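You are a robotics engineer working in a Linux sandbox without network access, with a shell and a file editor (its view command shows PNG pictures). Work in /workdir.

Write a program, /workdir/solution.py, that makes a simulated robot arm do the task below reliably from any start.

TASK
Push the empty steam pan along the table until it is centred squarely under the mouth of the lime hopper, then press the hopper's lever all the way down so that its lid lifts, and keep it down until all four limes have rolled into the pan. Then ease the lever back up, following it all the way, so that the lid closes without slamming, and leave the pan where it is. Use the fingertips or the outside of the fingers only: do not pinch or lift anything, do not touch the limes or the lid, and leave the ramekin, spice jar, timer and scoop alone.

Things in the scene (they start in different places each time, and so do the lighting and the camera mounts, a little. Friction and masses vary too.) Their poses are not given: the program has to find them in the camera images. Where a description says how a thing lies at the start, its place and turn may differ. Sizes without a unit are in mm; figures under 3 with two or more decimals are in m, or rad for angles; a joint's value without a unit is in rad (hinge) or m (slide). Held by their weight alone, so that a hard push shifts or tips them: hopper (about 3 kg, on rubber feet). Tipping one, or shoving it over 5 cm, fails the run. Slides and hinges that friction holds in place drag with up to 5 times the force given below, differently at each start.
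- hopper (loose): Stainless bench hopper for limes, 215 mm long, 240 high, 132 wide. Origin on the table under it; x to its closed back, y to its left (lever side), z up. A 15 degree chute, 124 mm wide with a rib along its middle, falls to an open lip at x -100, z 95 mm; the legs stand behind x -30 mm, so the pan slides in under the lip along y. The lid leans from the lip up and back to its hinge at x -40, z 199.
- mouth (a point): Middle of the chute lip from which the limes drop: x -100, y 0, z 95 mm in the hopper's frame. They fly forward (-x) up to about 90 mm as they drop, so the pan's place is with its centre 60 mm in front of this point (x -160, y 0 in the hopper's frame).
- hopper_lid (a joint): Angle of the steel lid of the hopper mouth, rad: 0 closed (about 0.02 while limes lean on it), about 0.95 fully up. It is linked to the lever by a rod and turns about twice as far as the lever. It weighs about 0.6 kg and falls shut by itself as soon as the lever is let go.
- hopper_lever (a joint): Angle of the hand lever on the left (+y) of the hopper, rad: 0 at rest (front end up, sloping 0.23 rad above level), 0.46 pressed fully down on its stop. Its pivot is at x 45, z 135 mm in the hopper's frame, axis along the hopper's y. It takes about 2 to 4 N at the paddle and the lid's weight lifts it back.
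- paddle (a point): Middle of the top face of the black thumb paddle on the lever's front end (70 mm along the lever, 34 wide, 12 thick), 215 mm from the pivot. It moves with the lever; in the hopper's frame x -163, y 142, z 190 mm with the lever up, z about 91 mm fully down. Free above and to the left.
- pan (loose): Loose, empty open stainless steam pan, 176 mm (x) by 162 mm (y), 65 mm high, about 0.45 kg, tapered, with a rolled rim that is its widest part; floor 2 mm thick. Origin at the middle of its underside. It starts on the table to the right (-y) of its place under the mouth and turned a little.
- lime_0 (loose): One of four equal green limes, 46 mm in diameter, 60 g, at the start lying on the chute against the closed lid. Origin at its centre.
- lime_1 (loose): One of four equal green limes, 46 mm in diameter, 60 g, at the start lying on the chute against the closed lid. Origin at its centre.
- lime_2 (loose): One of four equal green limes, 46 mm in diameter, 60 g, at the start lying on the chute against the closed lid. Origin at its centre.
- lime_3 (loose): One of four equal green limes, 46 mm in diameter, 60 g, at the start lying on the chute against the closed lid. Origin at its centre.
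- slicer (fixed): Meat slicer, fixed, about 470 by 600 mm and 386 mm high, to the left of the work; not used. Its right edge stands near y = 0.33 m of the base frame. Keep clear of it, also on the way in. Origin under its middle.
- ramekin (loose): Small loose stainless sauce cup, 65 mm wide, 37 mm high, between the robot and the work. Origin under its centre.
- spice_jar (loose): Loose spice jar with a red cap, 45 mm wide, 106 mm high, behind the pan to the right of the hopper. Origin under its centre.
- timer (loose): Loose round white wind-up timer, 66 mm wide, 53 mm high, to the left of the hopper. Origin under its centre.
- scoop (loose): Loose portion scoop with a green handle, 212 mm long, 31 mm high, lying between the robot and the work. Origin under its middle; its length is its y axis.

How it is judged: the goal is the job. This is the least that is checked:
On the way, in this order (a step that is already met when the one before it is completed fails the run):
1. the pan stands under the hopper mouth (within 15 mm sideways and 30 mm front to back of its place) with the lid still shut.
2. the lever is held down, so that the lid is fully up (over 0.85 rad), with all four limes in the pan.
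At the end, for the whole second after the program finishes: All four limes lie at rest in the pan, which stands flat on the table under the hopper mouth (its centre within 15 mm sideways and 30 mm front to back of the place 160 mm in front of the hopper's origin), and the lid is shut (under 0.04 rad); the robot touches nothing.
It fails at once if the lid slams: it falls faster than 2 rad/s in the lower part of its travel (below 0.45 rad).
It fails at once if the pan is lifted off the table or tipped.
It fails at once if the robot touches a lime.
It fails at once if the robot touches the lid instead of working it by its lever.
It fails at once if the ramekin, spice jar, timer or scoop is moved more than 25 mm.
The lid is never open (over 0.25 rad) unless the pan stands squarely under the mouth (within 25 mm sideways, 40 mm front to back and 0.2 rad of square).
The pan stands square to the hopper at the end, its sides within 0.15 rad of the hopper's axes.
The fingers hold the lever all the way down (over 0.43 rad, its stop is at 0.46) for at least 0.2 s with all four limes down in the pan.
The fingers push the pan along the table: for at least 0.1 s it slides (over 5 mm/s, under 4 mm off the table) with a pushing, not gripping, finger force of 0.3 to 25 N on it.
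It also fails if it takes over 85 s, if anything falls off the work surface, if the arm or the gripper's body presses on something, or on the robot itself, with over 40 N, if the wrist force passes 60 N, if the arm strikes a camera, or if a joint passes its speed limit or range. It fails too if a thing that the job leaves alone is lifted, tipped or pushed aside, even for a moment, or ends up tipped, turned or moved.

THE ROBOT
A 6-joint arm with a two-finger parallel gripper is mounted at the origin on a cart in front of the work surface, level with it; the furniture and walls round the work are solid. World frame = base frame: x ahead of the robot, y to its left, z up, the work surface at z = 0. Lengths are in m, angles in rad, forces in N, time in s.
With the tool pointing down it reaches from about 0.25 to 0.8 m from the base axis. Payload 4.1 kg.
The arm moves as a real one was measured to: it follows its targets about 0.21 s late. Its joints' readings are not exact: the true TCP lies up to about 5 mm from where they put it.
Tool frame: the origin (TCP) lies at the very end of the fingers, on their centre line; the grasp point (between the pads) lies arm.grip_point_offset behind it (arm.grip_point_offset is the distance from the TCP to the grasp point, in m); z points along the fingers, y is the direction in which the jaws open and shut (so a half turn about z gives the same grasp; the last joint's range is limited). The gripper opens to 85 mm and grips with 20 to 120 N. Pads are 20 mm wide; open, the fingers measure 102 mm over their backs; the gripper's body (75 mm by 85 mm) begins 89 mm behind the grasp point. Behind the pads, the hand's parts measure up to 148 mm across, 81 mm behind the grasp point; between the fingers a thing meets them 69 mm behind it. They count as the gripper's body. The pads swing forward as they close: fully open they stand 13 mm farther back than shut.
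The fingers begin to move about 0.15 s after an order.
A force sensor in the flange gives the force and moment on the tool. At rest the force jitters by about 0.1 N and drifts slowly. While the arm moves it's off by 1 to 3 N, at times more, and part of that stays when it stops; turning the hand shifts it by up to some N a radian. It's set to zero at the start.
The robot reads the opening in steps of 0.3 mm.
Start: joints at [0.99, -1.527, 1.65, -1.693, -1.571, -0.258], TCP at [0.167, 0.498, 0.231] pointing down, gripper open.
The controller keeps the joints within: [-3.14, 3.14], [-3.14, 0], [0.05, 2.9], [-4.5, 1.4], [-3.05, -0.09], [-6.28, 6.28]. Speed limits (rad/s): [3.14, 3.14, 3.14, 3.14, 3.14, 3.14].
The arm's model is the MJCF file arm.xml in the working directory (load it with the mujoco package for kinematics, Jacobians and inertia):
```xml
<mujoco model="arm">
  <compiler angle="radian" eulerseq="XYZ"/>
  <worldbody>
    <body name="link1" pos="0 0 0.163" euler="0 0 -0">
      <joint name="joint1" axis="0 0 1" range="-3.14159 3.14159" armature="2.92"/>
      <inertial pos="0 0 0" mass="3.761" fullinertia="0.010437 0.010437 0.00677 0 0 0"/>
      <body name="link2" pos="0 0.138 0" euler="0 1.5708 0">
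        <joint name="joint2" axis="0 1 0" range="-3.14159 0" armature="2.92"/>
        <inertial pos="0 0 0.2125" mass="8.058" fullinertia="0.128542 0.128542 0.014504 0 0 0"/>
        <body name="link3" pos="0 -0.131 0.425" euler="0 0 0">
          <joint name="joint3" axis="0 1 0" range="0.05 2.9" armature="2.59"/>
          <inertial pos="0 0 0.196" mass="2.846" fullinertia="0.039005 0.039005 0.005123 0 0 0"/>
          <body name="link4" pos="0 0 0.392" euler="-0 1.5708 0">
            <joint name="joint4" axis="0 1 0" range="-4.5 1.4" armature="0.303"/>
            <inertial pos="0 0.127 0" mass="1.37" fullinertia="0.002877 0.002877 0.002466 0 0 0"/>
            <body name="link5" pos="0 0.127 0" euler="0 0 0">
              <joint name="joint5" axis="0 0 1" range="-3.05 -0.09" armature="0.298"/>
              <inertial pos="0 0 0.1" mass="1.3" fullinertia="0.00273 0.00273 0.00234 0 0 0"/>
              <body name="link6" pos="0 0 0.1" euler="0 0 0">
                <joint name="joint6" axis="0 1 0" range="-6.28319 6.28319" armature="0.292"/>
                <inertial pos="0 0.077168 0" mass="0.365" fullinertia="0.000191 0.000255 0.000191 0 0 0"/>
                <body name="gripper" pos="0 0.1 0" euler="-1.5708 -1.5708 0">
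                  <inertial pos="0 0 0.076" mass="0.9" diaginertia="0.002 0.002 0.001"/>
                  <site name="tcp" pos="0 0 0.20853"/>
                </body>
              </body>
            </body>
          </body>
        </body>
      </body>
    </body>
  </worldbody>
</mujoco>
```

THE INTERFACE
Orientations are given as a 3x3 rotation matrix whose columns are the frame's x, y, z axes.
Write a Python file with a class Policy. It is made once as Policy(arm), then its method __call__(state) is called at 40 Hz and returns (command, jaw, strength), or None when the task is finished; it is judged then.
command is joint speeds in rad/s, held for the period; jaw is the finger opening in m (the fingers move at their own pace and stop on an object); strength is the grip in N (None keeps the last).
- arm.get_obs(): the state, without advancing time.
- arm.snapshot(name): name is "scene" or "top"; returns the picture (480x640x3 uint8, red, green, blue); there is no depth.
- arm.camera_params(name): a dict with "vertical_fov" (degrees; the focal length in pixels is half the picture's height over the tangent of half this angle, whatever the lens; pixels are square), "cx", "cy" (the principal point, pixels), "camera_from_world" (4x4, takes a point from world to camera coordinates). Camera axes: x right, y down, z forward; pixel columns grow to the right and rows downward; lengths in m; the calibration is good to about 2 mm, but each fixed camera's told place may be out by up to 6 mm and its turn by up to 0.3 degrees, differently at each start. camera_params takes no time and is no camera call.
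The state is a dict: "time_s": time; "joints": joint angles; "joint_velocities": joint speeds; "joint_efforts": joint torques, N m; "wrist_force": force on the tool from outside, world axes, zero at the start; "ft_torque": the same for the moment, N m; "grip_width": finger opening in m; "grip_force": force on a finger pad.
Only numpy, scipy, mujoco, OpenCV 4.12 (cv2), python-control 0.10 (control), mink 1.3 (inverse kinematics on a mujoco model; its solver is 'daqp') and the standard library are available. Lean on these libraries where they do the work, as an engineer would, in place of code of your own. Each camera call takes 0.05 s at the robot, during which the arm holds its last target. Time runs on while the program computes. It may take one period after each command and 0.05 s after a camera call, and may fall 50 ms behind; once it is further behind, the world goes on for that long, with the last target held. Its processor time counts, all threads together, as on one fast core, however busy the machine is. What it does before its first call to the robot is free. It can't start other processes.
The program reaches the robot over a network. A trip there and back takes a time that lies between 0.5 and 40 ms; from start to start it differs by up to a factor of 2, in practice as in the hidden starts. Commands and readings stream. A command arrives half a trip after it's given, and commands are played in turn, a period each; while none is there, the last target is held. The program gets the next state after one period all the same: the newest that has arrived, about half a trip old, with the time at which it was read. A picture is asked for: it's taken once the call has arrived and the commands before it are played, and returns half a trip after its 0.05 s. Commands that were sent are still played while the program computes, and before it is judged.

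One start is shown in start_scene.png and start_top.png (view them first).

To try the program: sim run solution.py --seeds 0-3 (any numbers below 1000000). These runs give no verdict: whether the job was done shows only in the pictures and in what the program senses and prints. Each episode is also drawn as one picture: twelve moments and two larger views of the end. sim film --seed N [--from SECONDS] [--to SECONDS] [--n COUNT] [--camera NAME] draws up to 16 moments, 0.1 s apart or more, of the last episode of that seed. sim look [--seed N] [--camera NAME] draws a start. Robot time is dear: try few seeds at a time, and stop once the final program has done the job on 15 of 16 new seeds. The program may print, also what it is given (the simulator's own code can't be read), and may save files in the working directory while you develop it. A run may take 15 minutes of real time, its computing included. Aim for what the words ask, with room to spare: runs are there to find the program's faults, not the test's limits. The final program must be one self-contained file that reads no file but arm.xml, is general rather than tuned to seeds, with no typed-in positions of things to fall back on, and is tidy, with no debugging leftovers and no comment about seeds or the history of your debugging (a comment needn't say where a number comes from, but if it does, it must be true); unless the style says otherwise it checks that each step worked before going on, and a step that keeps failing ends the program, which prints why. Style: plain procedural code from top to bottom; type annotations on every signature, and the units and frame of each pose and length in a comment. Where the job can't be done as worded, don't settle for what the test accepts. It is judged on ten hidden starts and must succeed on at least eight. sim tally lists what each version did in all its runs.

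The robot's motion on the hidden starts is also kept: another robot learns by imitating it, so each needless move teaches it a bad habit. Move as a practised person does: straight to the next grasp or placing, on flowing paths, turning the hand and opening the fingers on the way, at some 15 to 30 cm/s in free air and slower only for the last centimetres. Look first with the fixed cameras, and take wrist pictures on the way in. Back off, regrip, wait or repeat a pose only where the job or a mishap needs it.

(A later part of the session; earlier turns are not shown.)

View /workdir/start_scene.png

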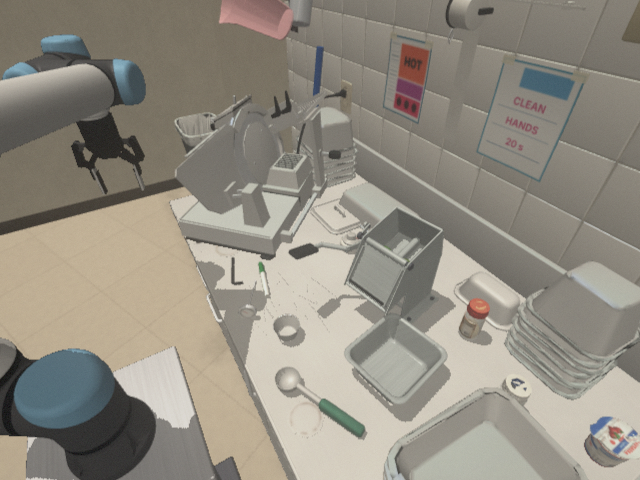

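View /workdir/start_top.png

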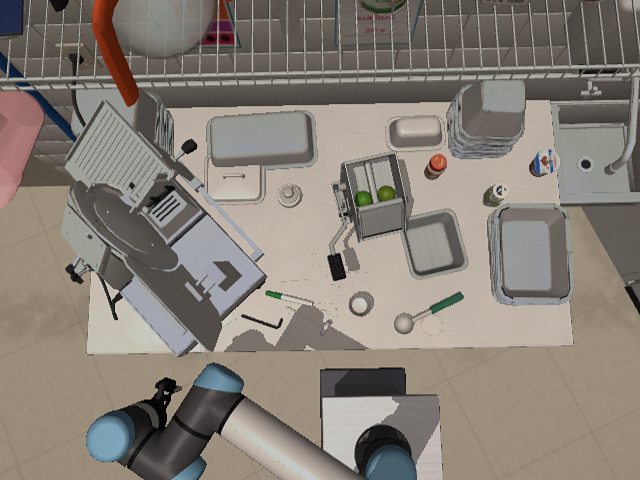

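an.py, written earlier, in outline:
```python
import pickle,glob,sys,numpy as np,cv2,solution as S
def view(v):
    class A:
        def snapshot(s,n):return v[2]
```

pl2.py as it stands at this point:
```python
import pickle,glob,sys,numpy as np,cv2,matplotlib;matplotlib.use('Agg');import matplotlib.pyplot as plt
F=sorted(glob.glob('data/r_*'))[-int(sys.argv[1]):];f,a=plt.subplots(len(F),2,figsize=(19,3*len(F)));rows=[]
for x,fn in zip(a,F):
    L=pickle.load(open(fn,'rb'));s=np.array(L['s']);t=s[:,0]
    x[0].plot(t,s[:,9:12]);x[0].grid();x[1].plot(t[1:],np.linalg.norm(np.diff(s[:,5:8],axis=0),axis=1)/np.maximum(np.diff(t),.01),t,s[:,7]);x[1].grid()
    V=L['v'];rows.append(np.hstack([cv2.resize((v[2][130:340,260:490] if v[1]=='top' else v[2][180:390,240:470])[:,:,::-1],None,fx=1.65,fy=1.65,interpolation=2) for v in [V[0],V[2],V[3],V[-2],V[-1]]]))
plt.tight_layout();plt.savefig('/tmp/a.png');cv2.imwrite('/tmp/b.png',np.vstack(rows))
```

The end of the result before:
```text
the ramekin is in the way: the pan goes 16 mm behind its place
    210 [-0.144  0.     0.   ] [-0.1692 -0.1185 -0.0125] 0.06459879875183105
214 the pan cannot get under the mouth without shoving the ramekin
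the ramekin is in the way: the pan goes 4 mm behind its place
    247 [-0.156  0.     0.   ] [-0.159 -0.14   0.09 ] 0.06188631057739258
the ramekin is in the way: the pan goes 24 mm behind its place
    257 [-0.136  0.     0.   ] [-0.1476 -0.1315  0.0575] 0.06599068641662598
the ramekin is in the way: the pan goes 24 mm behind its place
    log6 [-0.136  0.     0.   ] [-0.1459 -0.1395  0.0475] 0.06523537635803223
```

```bash
cd /workdir; cat solution.py wrap.txt > dev.py; sim run dev.py --seeds 210,214,239,257 | grep -v match; python - <<'E'
from an import *
rows=[]
for fn in sorted(glob.glob('data/r_*'))[-4:]:
  L=pickle.load(open(fn,'rb'));f=L['f'];h=f[0];ims=[]
  T=[v for v in L['v'] if v[1]=='top'];Sc=[v for v in L['v'] if v[1]=='scene']
  for v,hh in ((T[0],h),(T[-1],h),(Sc[0],f[1]),(Sc[-1],f[1])):
    w=view(v);U,V=np.meshgrid(np.arange(.14,-.2,-.00075),np.arange(-.06,-.34,-.00075));X=np.stack([V,U,0*U+.037],-1)
    im=cv2.remap(v[2],S.to_pixels(w,S.to_base(hh,X)).astype(np.float32),None,2)[:,:,::-1].copy()
    for x in np.arange(-.32,-.06,.02):
        cv2.putText(im,f'{x*1000:.0f}',(0,int((-.06-x)/.00075)+4),0,.4,(0,0,255))
        for y in np.arange(-.18,.14,.02):cv2.circle(im,(int((.14-y)/.00075),int((-.06-x)/.00075)),1,(0,0,255),-1)
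    ims.append(im)
  rows.append(np.hstack(ims))
cv2.imwrite('/tmp/b.png',np.vstack(rows))
E
```

View /tmp/b.png

```text
seed 210: ran (15.57 s, 0.07 s of it while the program computed)
  peaks (forces smoothed over 0.04 s; joint_speed as a share of its limit): {'wrist_N': 8.81, 'joint_speed': 0.39}
  printed:
    the ramekin is in the way: the pan goes 14 mm behind its place
    pan off its place: +14 mm lengthways, +0 mm sideways, +0.02 rad
    lever on its stop at 6.2 N, -3 mm from expected
      paddle 0.72
    done: four limes in the pan, lid shut
seed 214: ran (1.47 s, 0.07 s of it while the program computed)
  peaks (forces smoothed over 0.04 s; joint_speed as a share of its limit): {'wrist_N': 0.02, 'joint_speed': 0.0}
  printed:
    stopped: the pan cannot get under the mouth without shoving the ramekin
seed 239: ran (18.65 s, 0.08 s of it while the program computed)
  peaks (forces smoothed over 0.04 s; joint_speed as a share of its limit): {'wrist_N': 9.52, 'joint_speed': 0.59}
  printed:
    no room for the fingers right of the pan: nudging it out from inside
    pan off its place: -0 mm lengthways, -1 mm sideways, +0.01 rad
    lever on its stop at 6.2 N, -2 mm from expected
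      paddle 0.76
    done: four limes in the pan, lid shut
seed 257: ran (15.75 s, 0.08 s of it while the program computed)
  peaks (forces smoothed over 0.04 s; joint_speed as a share of its limit): {'wrist_N': 9.43, 'joint_speed': 0.4}
  printed:
    the ramekin is in the way: the pan goes 24 mm behind its place
    pan off its place: +24 mm lengthways, -1 mm sideways, +0.02 rad
    lever on its stop at 6.2 N, -2 mm from expected
      paddle 0.74
    done: four limes in the pan, lid shut
seed 210 drawn, picture: /workdir/pics/film_50_210.png
seed 239 drawn, picture: /workdir/pics/film_50_239.png
seed 257 drawn, picture: /workdir/pics/film_50_257.png
4 run
```

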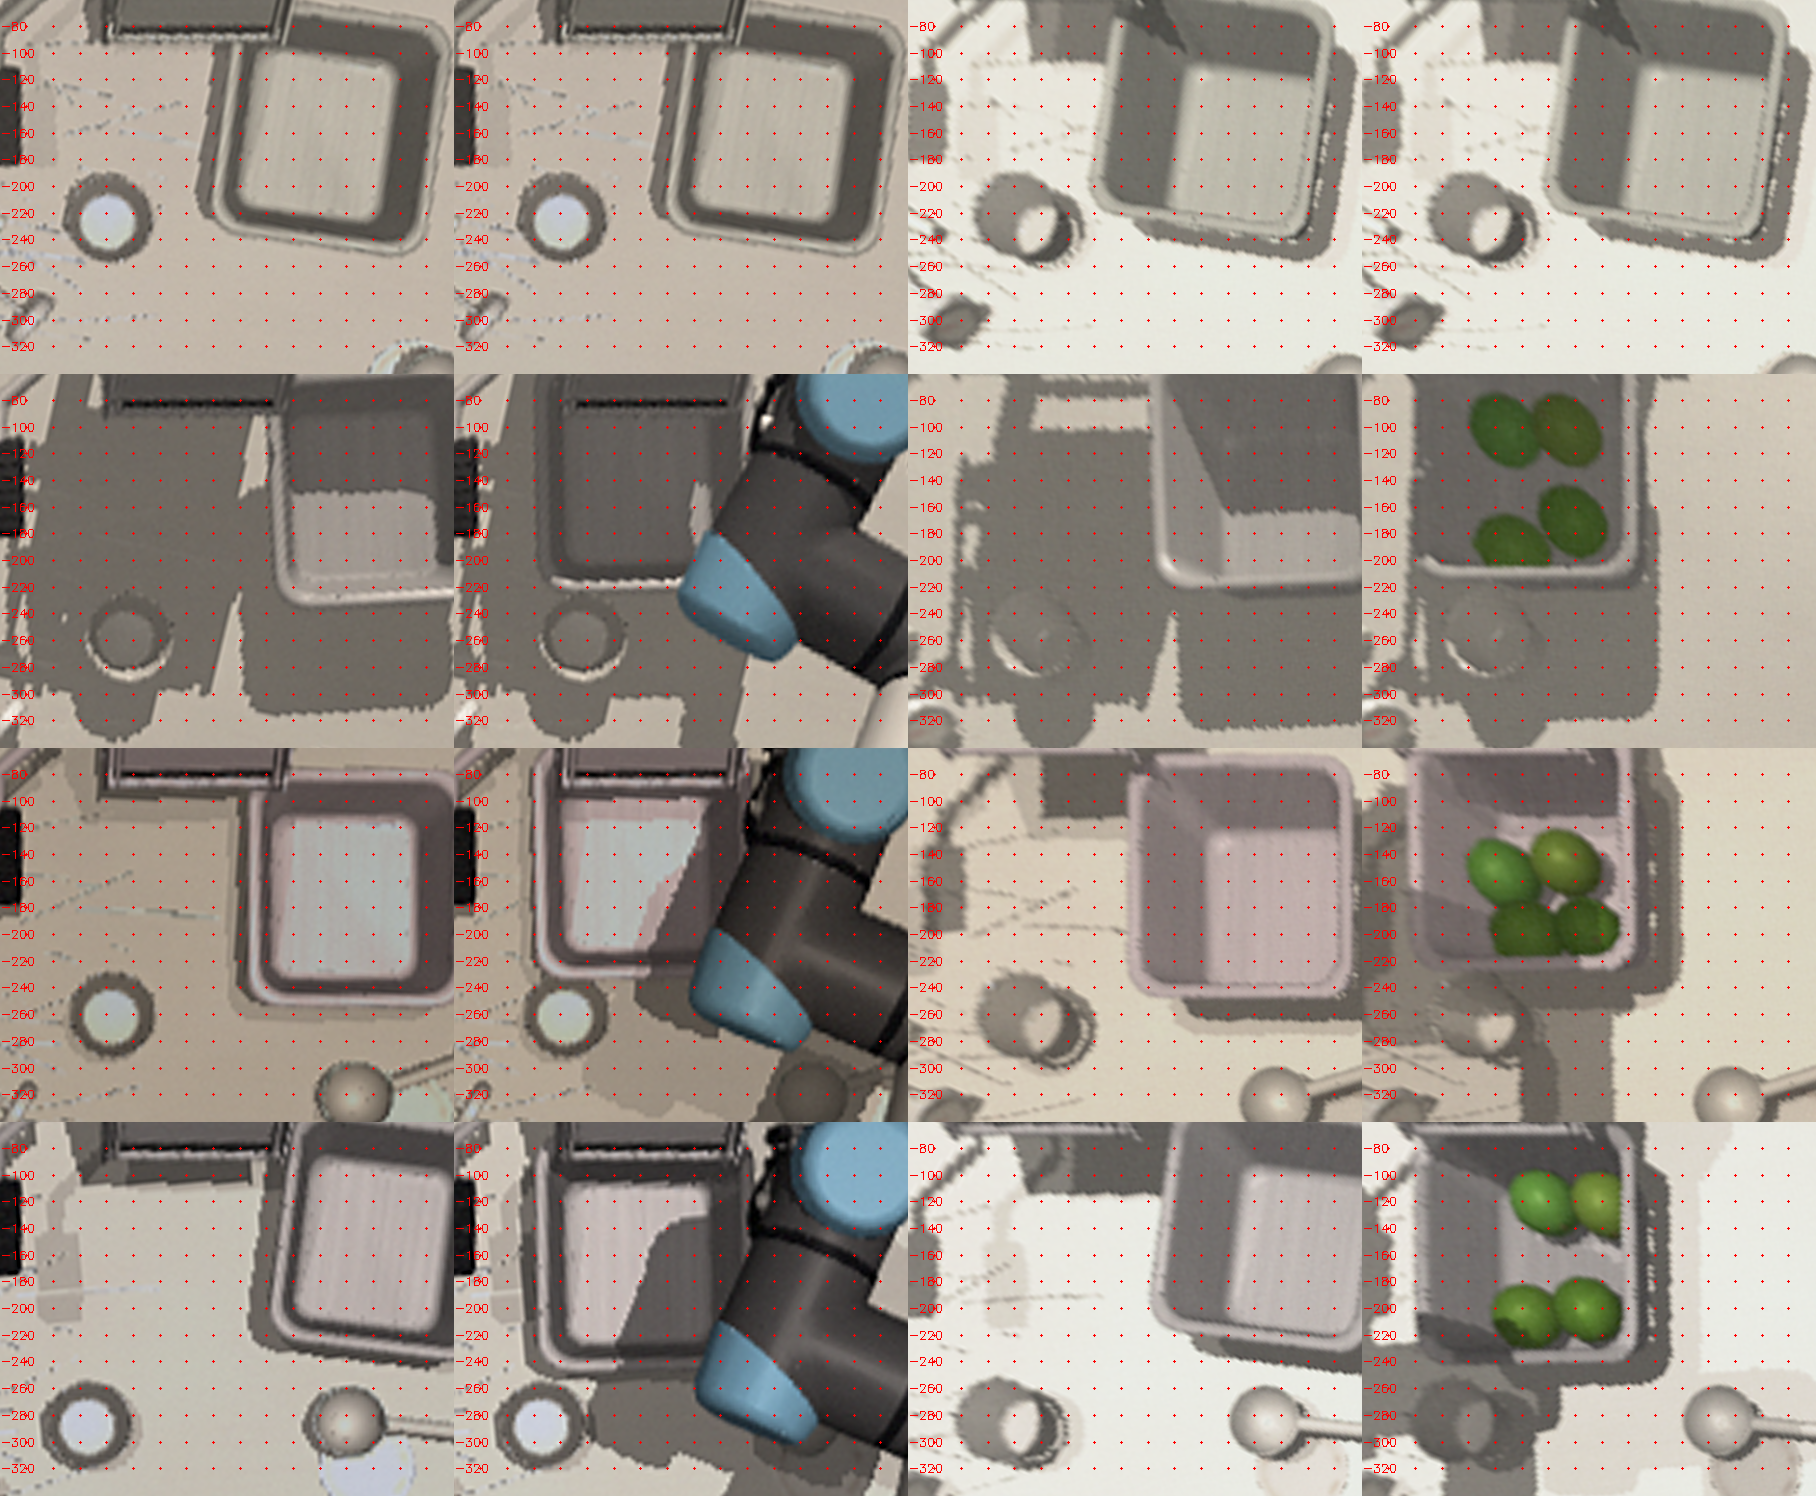

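```bash
cd /workdir; sed -n '1,165p' solution.py; sed -n '/^def do_job/,$p' solution.py; python -m pyflakes solution.py
```

```text
"""Push the steam pan under the lime hopper, press the lever until the limes are out, ease it up.

Lengths are in m, angles in rad, forces in N and times in s, unless a comment says otherwise.
Frames: "base" is the robot's; "hopper" and "pan" are the things' own, with z up from the table.
A *table pose* is (x, y, yaw) of a thing in the base frame.
A *hand pose* is (x, y, z, yaw) of the TCP, fingers pointing down, jaws opening along yaw.
"""
from collections.abc import Generator, Iterator, Sequence
from dataclasses import dataclass
from itertools import combinations
from typing import Any

import cv2
import mink
import mujoco
import numpy as np
from scipy.interpolate import BSpline

Array = np.ndarray
Command = tuple[Array, float, float]  # joint speeds (rad/s), jaw opening (m), grip (N)
Steps = Generator[Command, None, None]

# ---------------------------------------------------------------------------- the job's numbers

PERIOD = 0.025  # s
CAMERA_TIME = 0.05  # s that a picture takes
SETTLE_TIME = 0.25  # s for the arm to catch up with its target
GRIP = 20.0  # N, the least there is; nothing is gripped
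JAW_PUSH = 0.085  # m: two fingers far apart keep the pan square to the hand
JAW_SHUT = 0.003  # m: the two fingertips together, not quite touching

PAN_PLACE = np.array([-0.160, 0.0, 0.0])  # m, hopper frame
SHORT_BY = 0.005  # m: a pan farther short of its place than this is pushed on
PLACE_LIMIT = np.array([0.028, 0.012, 0.12])  # m, m, rad, hopper frame: still under the mouth
PUSH_POINT = np.array([0.0, -0.091, 0.030])  # m, pan frame: TCP with the fingers on the rim
DROP_Y = -0.121  # m, pan frame: where the fingers come down before the push
NUDGE_POINT = np.array([0.0, 0.056, 0.042])  # m, pan frame: TCP with a finger on the left wall
LOOK_AHEAD = 0.025  # m of the push still to be ordered when the pan is looked at on the move

PIVOT = np.array([0.045, 0.142, 0.135])  # m, hopper frame: lever's axis, level with the paddle in y
PADDLE_REST = np.array([-0.163, 0.142, 0.190])  # m, hopper frame
LEVER_STOP = 0.46  # rad
STOP_FORCE = 2.5  # N over the lever's own resistance
STOP_PRESS = 0.0005  # m that the target stays below the hand to keep the lever on its stop
MAX_FORCE = 25.0  # N at the wrist: more than this is a collision

LIMES = 4
LIME_RADIUS = 0.023  # m
REAR_LIMES = np.array([0.003, 0.0, 0.140])  # m, hopper frame: between the two limes seen from above
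SLICER_EDGE = 0.33  # m, base frame y
STACK_HALF_WIDTH = 0.103  # m, of the stack of large pans to the right of the work
FINGER_ROOM = 0.028  # m kept between that stack and the line of the open fingers
RAMEKIN_RADIUS = 0.0325  # m
RAMEKIN_ROOM = 0.005  # m kept between the ramekin and the pan
PAN_WALL = np.array([0.076, 0.069])  # m, pan frame: half length and width at the ramekin's height
PAN_CORNER = 0.02  # m, radius of the wall's corners there
MOST_SETBACK = 0.024  # m that the pan may stand behind its place to spare the ramekin

FREE_SPEED = 0.28  # m/s
PUSH_SPEED = 0.08  # m/s
LEVER_SPEED = 0.08  # m/s at the paddle: the lid turns at about 0.8 rad/s
CREEP_SPEED = 0.015  # m/s
ACCELERATION = 0.5  # m/s^2


class StepFailed(Exception):
    """A step did not work; the message says why."""


# ---------------------------------------------------------------------------- geometry

def to_base(pose: Array, points: Array) -> Array:
    """Points (..., 3) of a thing's frame in the base frame, given its table pose(s) (..., 3)."""
    cos, sin = np.cos(pose[..., 2]), np.sin(pose[..., 2])
    x, y, z = points[..., 0], points[..., 1], points[..., 2]
    return np.stack(np.broadcast_arrays(pose[..., 0] + cos * x - sin * y,
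                                        pose[..., 1] + sin * x + cos * y, z), axis=-1)


def compose(pose: Array, local: Array) -> Array:
    """Table pose(s) of (x, y, yaw) given in the frame of the thing at `pose`."""
    return to_base(pose, local) + [0.0, 0.0, pose[2]]


def relative(pose: Array, other: Array) -> Array:
    """The table pose `other` as (x, y, yaw) in the frame of the thing at `pose`."""
    return to_base(np.array([0.0, 0.0, -pose[2]]), other - pose)


def hand_at(pose: Array, point: Sequence[float] | Array) -> Array:
    """Hand pose (base frame) at a point of a thing's frame, the jaws along the thing's x."""
    return np.append(to_base(pose, np.asarray(point)), pose[2])


def grid(*axes: Array) -> Array:
    """All combinations of the axes' values, one to a row."""
    return np.stack(np.meshgrid(*axes, indexing="ij"), axis=-1).reshape(-1, len(axes))


# ---------------------------------------------------------------------------- edge models
# A model has a row per edge sample: its place (m) and direction in the thing's frame, and the
# edge's shade: +1 if it is brighter to the left of that direction, -1 if darker, 0 if either.

def edge(corners: Sequence[Sequence[float]] | Array, shade: int) -> Array:
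    """Model of a chain of straight edges through `corners` (mm, the thing's frame)."""
    rows = []
    for start, end in zip(np.array(corners[:-1]), np.array(corners[1:])):
        length = np.linalg.norm(end - start)
        if length < 1e-6:
            continue
        count = max(1, round(length / 7))
        for share in (np.arange(count) + 0.5) / count:
            rows.append([*(start + share * (end - start)) / 1000, *(end - start) / length, shade])
    return np.array(rows)


def rim(half_x: float, half_y: float, radius: float, z: float, shade: int) -> Array:
    """Model of a level rounded rectangle (mm, the thing's frame), run anticlockwise."""
    corners = [(sign_x * (half_x - radius) + radius * np.cos(angle),
                sign_y * (half_y - radius) + radius * np.sin(angle), z)
               for quarter, (sign_x, sign_y) in enumerate([(1, 1), (-1, 1), (-1, -1), (1, -1)])
               for angle in np.linspace(quarter, quarter + 1, 2 + round(radius / 7)) * np.pi / 2]
    return edge(corners + corners[:1], shade)


# Corners in mm, hopper frame, with the lever at rest and the lid shut.
PADDLE_EDGES = {
    "top": edge([(-197, 159, 198), (-197, 125, 198), (-129, 125, 182), (-129, 159, 182),
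                 (-197, 159, 198)], -1),
    "scene": edge([(-129, 159, 182), (-197, 159, 198), (-199, 125, 189), (-131, 125, 173),
                   (-129, 159, 182)], -1),
}
HOPPER_EDGES = {
    "top": np.vstack([
        PADDLE_EDGES["top"],
        edge([(-35, -61, 210), (72, -61, 239), (72, 62, 239), (-35, 62, 210)], -1),  # top rim
        edge([(-31, -55, 199), (-31, 55, 199)], 1),  # hinge bar, back
        edge([(-42, -55, 199), (-42, 55, 199)], -1),  # hinge bar, front
        edge([(-94, -55, 97), (-94, 55, 97)], 1),  # foot of the lid
        edge([(-98, -64, 97), (-48, -64, 200)], 0),  # right cheek
        edge([(-98, 64, 97), (-48, 64, 200)], 0),  # left cheek
    ]),
    "scene": np.vstack([
        PADDLE_EDGES["scene"],
        edge([(72, -58, 239), (72, 62, 239), (-35, 62, 210)], -1),  # top rim, back and left
        edge([(-20, -66, 9), (100, -66, 9), (100, -66, 145), (103, -66, 150), (78, -66, 238),
              (-44, -66, 207), (-98, -66, 97)], -1),  # right wall
        edge([(-98, 66, 97), (-48, 66, 200)], 1),  # left cheek
        edge([(-93, -55, 97), (-93, 55, 97)], 1),  # foot of the lid
    ]),
}
PAN_OPENING = rim(78.5, 71.5, 18, 64, -1)  # inner edge of the rim
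PAN_EDGES = np.vstack([PAN_OPENING, rim(63, 56, 12, 3, 1)])  # with the edge of the floor
STACK_EDGES = np.vstack([rim(118, 87.5, 32, 115, -1), rim(94, 62, 14, 72, 1)])  # its top pan, alike
RAMEKIN_EDGES = np.vstack([rim(31.5, 31.5, 31.5, 37, -1), rim(20, 20, 20, 2, 1)])
LEAST_MATCH = 0.3  # mean edge match (0 to 1) below which a thing counts as not found
PADDLE_MATCH = 0.45  # the same for the paddle alone, whose edges are strong


# ---------------------------------------------------------------------------- seeing

@dataclass
class View:
    """One picture and what is needed to measure in it."""
    name: str
def do_job(rig: Rig) -> Steps:
    """The whole job, from the first look to the last."""
    top, scene = look(rig.arm, "top"), look(rig.arm, "scene")
    hopper_from_top = find_hopper(top)
    hopper_from_scene = fit(scene, HOPPER_EDGES["scene"], around(hopper_from_top, 0.02, 0.03),
                            "hopper")
    hopper = (hopper_from_top + hopper_from_scene) / 2  # table pose: the cameras err independently
    top_error = hopper_from_top - hopper  # about what the top camera adds to a table pose
    pan = find_pan(top, hopper_from_top) - top_error  # table pose
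    stack = find_stack(top, pan) - top_error * [1, 1, 0]  # table pose
    target = choose_target(top, hopper_from_top, pan + top_error)  # hopper frame

    rig.ordered.update(np.asarray(rig.state["joints"]))
    rig.pose = sensed_pose(rig)
    if room_lacking(pan, stack) > 0:
        print("no room for the fingers right of the pan: nudging it out from inside")
        pan = yield from nudge_pan(rig, pan, compose(hopper, target),
                                   room_lacking(pan, stack) + 0.02)
        yield from hold(rig, SETTLE_TIME / 2)
        pan = track_pan(look(rig.arm, "top"), hopper_from_top, pan + top_error) - top_error
        if room_lacking(pan, stack) > 0:
            raise StepFailed("the pan is still too near the stack of large pans")
        lead = [rig.pose]
    else:
        lead = [*way_in(rig.pose), hand_at(pan, (-0.07, 0.04, 0.16)),
                hand_at(pan, (0.0, DROP_Y, 0.12))]
    yield from reach_pan(rig, lead, pan)
    pan_in_hopper = yield from push_pan(rig, pan, hopper, top_error, target)
    pan_from_scene = compose(hopper_from_scene, pan_in_hopper)  # table pose
    yield from reach_paddle(rig, hopper)
    try:
        yield from press_lever(rig, hopper)
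        yield from wait_for_limes(rig, pan_from_scene)
    except StepFailed:
        yield from release_lever(rig, hopper)
        raise
    yield from release_lever(rig, hopper)
    check_result(look(rig.arm, "scene"), hopper_from_scene, pan_from_scene)


class Policy:
    """Plays the job one command per call."""

    def __init__(self, arm: Any) -> None:
        cv2.setNumThreads(1)
        model = mujoco.MjModel.from_xml_path("arm.xml")
        task = mink.FrameTask("tcp", "site", position_cost=1.0, orientation_cost=1.0)
        self.rig = Rig(arm, mink.Configuration(model), mink.Configuration(model), task, {},
                       np.zeros(4))
        self.steps: Iterator[Command] = do_job(self.rig)

    def __call__(self, state: dict[str, Any]) -> Command | None:
        self.rig.state = state
        try:
            return next(self.steps, None)
        except StepFailed as failure:
            print(f"stopped: {failure}")
            return None
```

```bash
cd /workdir; sed -i 's|^PAN_PLACE = np.array(\[-0.160, 0.0, 0.0\])  # m, hopper frame|PAN_PLACE = np.array([-0.160, 0.0, 0.0])  # m, hopper frame: a point, or (x, y, yaw)|; s|0.12\])  # m, m, rad, hopper frame: still under the mouth|0.12])  # m, m, rad, hopper frame: most it may be off|' solution.py; awk 'length>100' solution.py; sim run solution.py --seeds 1000-1007 | grep -v drawn
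```

```bash
cd /workdir; sim run solution.py --seeds 1008-1015 | grep -v drawn; python - <<'E'
import cv2,glob,numpy as np
F=[glob.glob(f'pics/film_*_{s}.png')[0] for s in range(1000,1016) if glob.glob(f'pics/film_*_{s}.png')]
T=[]
for f in F:
    im=cv2.imread(f);a=cv2.resize(im[0:225,0:300],(600,450),interpolation=2)[170:420,210:460];b=im[675:,600:][170:420,210:460]
    t=np.hstack([a,b]);cv2.putText(t,f[-8:-4],(5,15),0,.5,(0,0,255));T.append(t)
T+=[T[0]*0]*(16-len(T))
cv2.imwrite('/tmp/a.png',np.vstack([np.hstack(T[i:i+4]) for i in range(0,16,4)]))
E
```

View /tmp/a.png

```text
seed 1000: ran (15.44 s, 0.08 s of it while the program computed)
  peaks (forces smoothed over 0.04 s; joint_speed as a share of its limit): {'wrist_N': 7.66, 'joint_speed': 0.35}
  printed:
    pan off its place: -0 mm lengthways, +0 mm sideways, +0.02 rad
    lever on its stop at 5.7 N, -2 mm from expected
    done: four limes in the pan, lid shut
seed 1001: ran (18.72 s, 0.07 s of it while the program computed)
  peaks (forces smoothed over 0.04 s; joint_speed as a share of its limit): {'wrist_N': 8.56, 'joint_speed': 0.58}
  printed:
    no room for the fingers right of the pan: nudging it out from inside
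    pan off its place: -0 mm lengthways, +0 mm sideways, +0.02 rad
    lever on its stop at 6.2 N, -3 mm from expected
    done: four limes in the pan, lid shut
seed 1002: ran (15.56 s, 0.07 s of it while the program computed)
  peaks (forces smoothed over 0.04 s; joint_speed as a share of its limit): {'wrist_N': 9.1, 'joint_speed': 0.35}
  printed:
    the ramekin is in the way: the pan goes 20 mm behind its place
    pan off its place: +20 mm lengthways, +1 mm sideways, +0.01 rad
    lever on its stop at 5.8 N, -2 mm from expected
    done: four limes in the pan, lid shut
seed 1003: ran (15.11 s, 0.05 s of it while the program computed)
  peaks (forces smoothed over 0.04 s; joint_speed as a share of its limit): {'wrist_N': 9.91, 'joint_speed': 0.39}
  printed:
    pan off its place: -0 mm lengthways, -1 mm sideways, +0.02 rad
    lever on its stop at 6.2 N, -2 mm from expected
    done: four limes in the pan, lid shut
seed 1004: ran (14.97 s, 0.11 s of it while the program computed)
  peaks (forces smoothed over 0.04 s; joint_speed as a share of its limit): {'wrist_N': 8.61, 'joint_speed': 0.37}
  printed:
    the ramekin is in the way: the pan goes 14 mm behind its place
    pan off its place: +13 mm lengthways, -1 mm sideways, +0.02 rad
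    lever on its stop at 5.7 N, -2 mm from expected
    done: four limes in the pan, lid shut
seed 1005: ran (15.12 s, 0.07 s of it while the program computed)
  peaks (forces smoothed over 0.04 s; joint_speed as a share of its limit): {'wrist_N': 9.8, 'joint_speed': 0.37}
  printed:
    pan off its place: -1 mm lengthways, -0 mm sideways, +0.02 rad
    lever on its stop at 5.6 N, -3 mm from expected
    done: four limes in the pan, lid shut
seed 1006: ran (15.47 s, 0.09 s of it while the program computed)
  peaks (forces smoothed over 0.04 s; joint_speed as a share of its limit): {'wrist_N': 8.12, 'joint_speed': 0.34}
  printed:
    pan off its place: -0 mm lengthways, -1 mm sideways, +0.02 rad
    lever on its stop at 5.2 N, -3 mm from expected
    done: four limes in the pan, lid shut
seed 1007: ran (14.82 s, 0.09 s of it while the program computed)
  peaks (forces smoothed over 0.04 s; joint_speed as a share of its limit): {'wrist_N': 9.9, 'joint_speed': 0.31}
  printed:
    pan off its place: -1 mm lengthways, -0 mm sideways, +0.01 rad
    lever on its stop at 5.8 N, -3 mm from expected
    done: four limes in the pan, lid shut
8 run
```

```text
seed 1008: ran (15.67 s, 0.13 s of it while the program computed)
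  peaks (forces smoothed over 0.04 s; joint_speed as a share of its limit): {'wrist_N': 10.47, 'joint_speed': 0.38}
  printed:
    pan off its place: -0 mm lengthways, -1 mm sideways, +0.03 rad
    lever on its stop at 6.5 N, -2 mm from expected
    done: four limes in the pan, lid shut
seed 1009: ran (15.13 s, 0.08 s of it while the program computed)
  peaks (forces smoothed over 0.04 s; joint_speed as a share of its limit): {'wrist_N': 9.63, 'joint_speed': 0.35}
  printed:
    pan off its place: -0 mm lengthways, -1 mm sideways, +0.02 rad
    lever on its stop at 5.7 N, -3 mm from expected
    done: four limes in the pan, lid shut
seed 1010: ran (15.39 s, 0.06 s of it while the program computed)
  peaks (forces smoothed over 0.04 s; joint_speed as a share of its limit): {'wrist_N': 9.02, 'joint_speed': 0.41}
  printed:
    pan off its place: -0 mm lengthways, +1 mm sideways, +0.01 rad
    lever on its stop at 6.3 N, -3 mm from expected
    done: four limes in the pan, lid shut
seed 1011: ran (15.88 s, 0.1 s of it while the program computed)
  peaks (forces smoothed over 0.04 s; joint_speed as a share of its limit): {'wrist_N': 8.89, 'joint_speed': 0.36}
  printed:
    pan off its place: +0 mm lengthways, +0 mm sideways, +0.03 rad
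    lever on its stop at 6.7 N, -1 mm from expected
    done: four limes in the pan, lid shut
seed 1012: ran (15.44 s, 0.08 s of it while the program computed)
  peaks (forces smoothed over 0.04 s; joint_speed as a share of its limit): {'wrist_N': 9.18, 'joint_speed': 0.37}
  printed:
    pan off its place: +0 mm lengthways, -1 mm sideways, +0.01 rad
    lever on its stop at 5.8 N, -2 mm from expected
    done: four limes in the pan, lid shut
seed 1013: ran (18.75 s)
  peaks (forces smoothed over 0.04 s; joint_speed as a share of its limit): {'wrist_N': 8.89, 'joint_speed': 0.63}
  printed:
    no room for the fingers right of the pan: nudging it out from inside
    pan off its place: -0 mm lengthways, -0 mm sideways, +0.02 rad
    lever on its stop at 5.4 N, -4 mm from expected
    done: four limes in the pan, lid shut
seed 1014: ran (15.96 s, 0.08 s of it while the program computed)
  peaks (forces smoothed over 0.04 s; joint_speed as a share of its limit): {'wrist_N': 10.83, 'joint_speed': 0.41}
  printed:
    pan off its place: -0 mm lengthways, -0 mm sideways, +0.02 rad
    lever on its stop at 6.7 N, -3 mm from expected
    done: four limes in the pan, lid shut
seed 1015: ran (15.26 s, 0.13 s of it while the program computed)
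  peaks (forces smoothed over 0.04 s; joint_speed as a share of its limit): {'wrist_N': 10.06, 'joint_speed': 0.33}
  printed:
    pan off its place: -0 mm lengthways, -1 mm sideways, +0.03 rad
    lever on its stop at 5.6 N, -6 mm from expected
    done: four limes in the pan, lid shut
8 run
```

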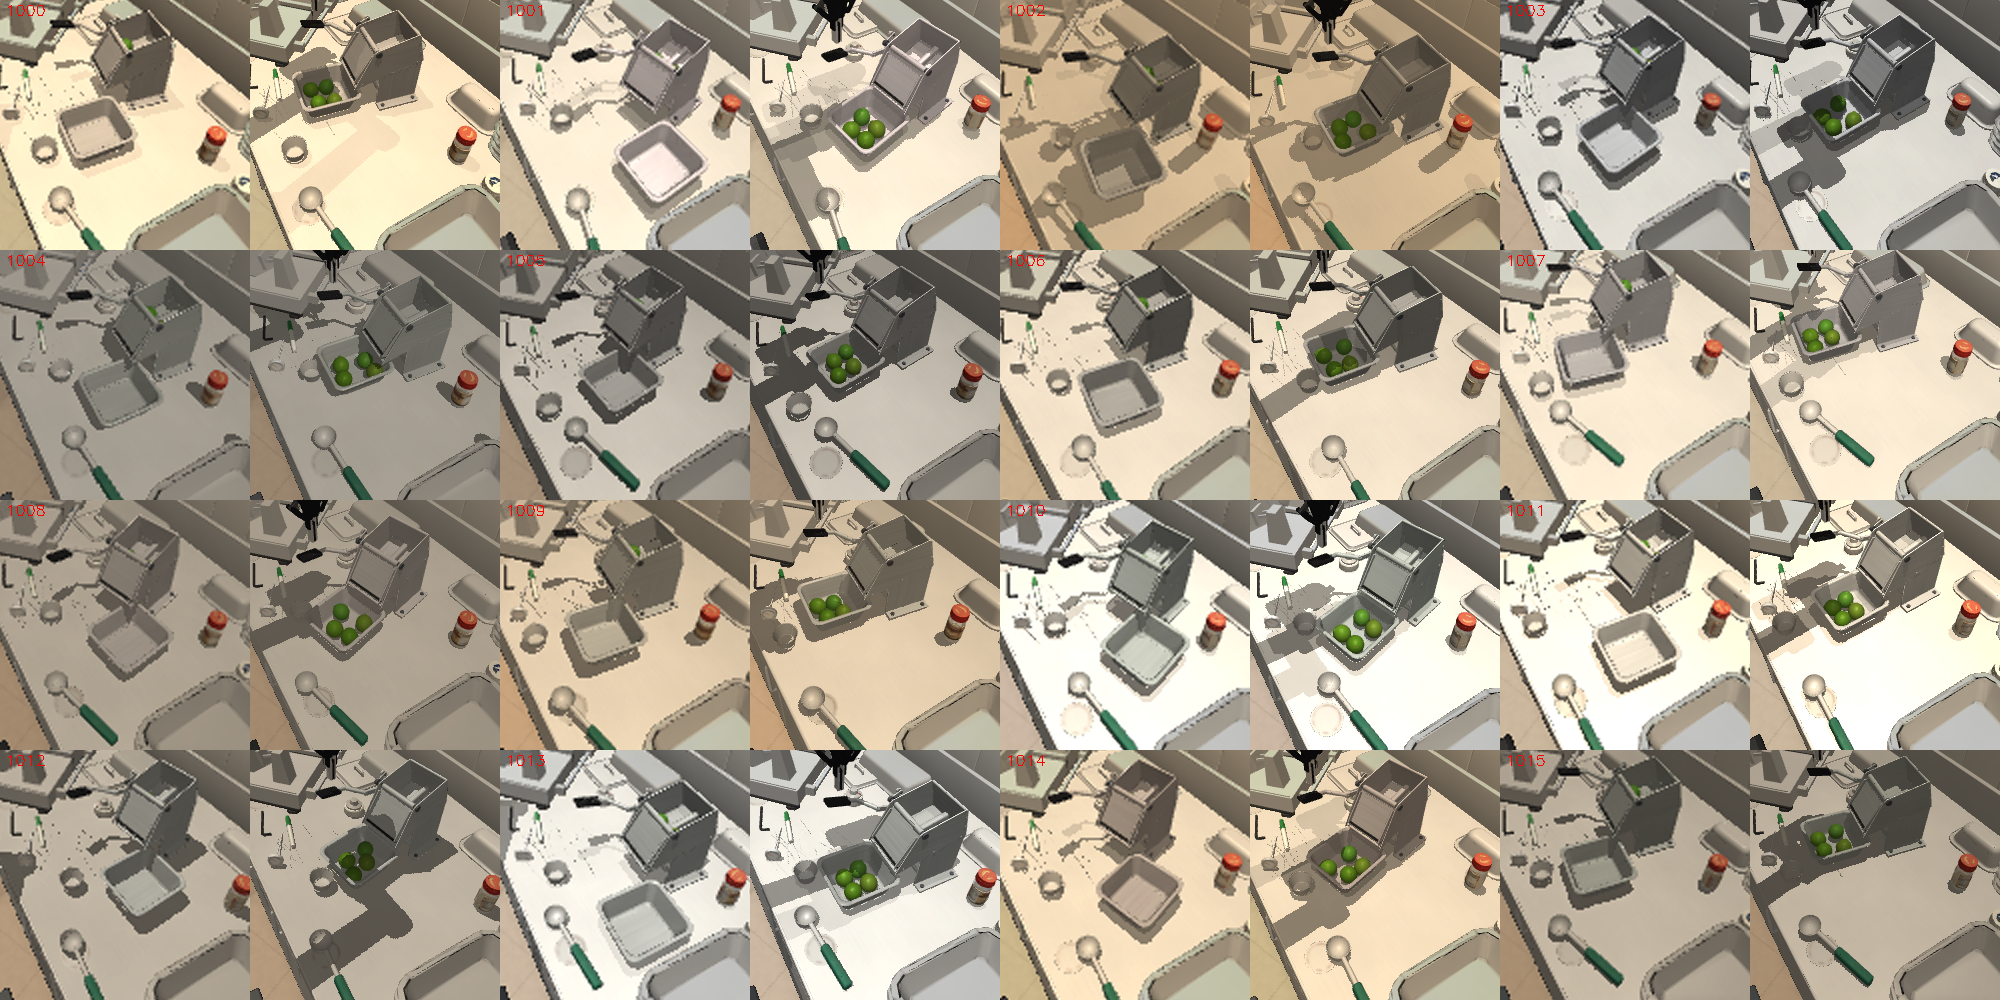

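```bash
cd /workdir; sim tally solution.py | tail -8; mkdir -p scratch; for f in *.py wrap.txt data; do [ $f = solution.py ] || mv $f scratch/; done; rm -rf __pycache__; ls; grep -niE "seed|debug|pickle" solution.py
```

```text
version 1, cap.py: 2 runs, on seeds 0-1; peak wrist force 0 N, highest fall 0 mm, largest shift of a thing to be left alone 0 mm
version 2, cap.py: 19 runs, on seeds 2-19,115; peak wrist force 0 N, highest fall 0 mm, largest shift of a thing to be left alone 0 mm
version 3, dev.py: 1 runs, on seeds 2; peak wrist force 10 N, highest fall 59 mm, largest shift of a thing to be left alone 0 mm
version 4, dev.py: 4 runs, on seeds 0,7,11,15; peak wrist force 10 N, highest fall 65 mm, largest shift of a thing to be left alone 0 mm
version 5, solution.py: 16 runs, on seeds 100-115; peak wrist force 61 N, highest fall 69 mm, largest shift of a thing to be left alone 18 mm
version 6, dev.py: 4 runs, on seeds 115,240,247,257; peak wrist force 10 N, highest fall 66 mm, largest shift of a thing to be left alone 20 mm
version 7, dev.py: 4 runs, on seeds 210,214,239,257; peak wrist force 10 N, highest fall 69 mm, largest shift of a thing to be left alone 0 mm
version 8, solution.py as it stands: 16 runs, on seeds 1000-1015; peak wrist force 11 N, highest fall 69 mm, largest shift of a thing to be left alone 0 mm
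arm.xml
pics
scratch
solution.py
start_scene.png
start_top.png
```

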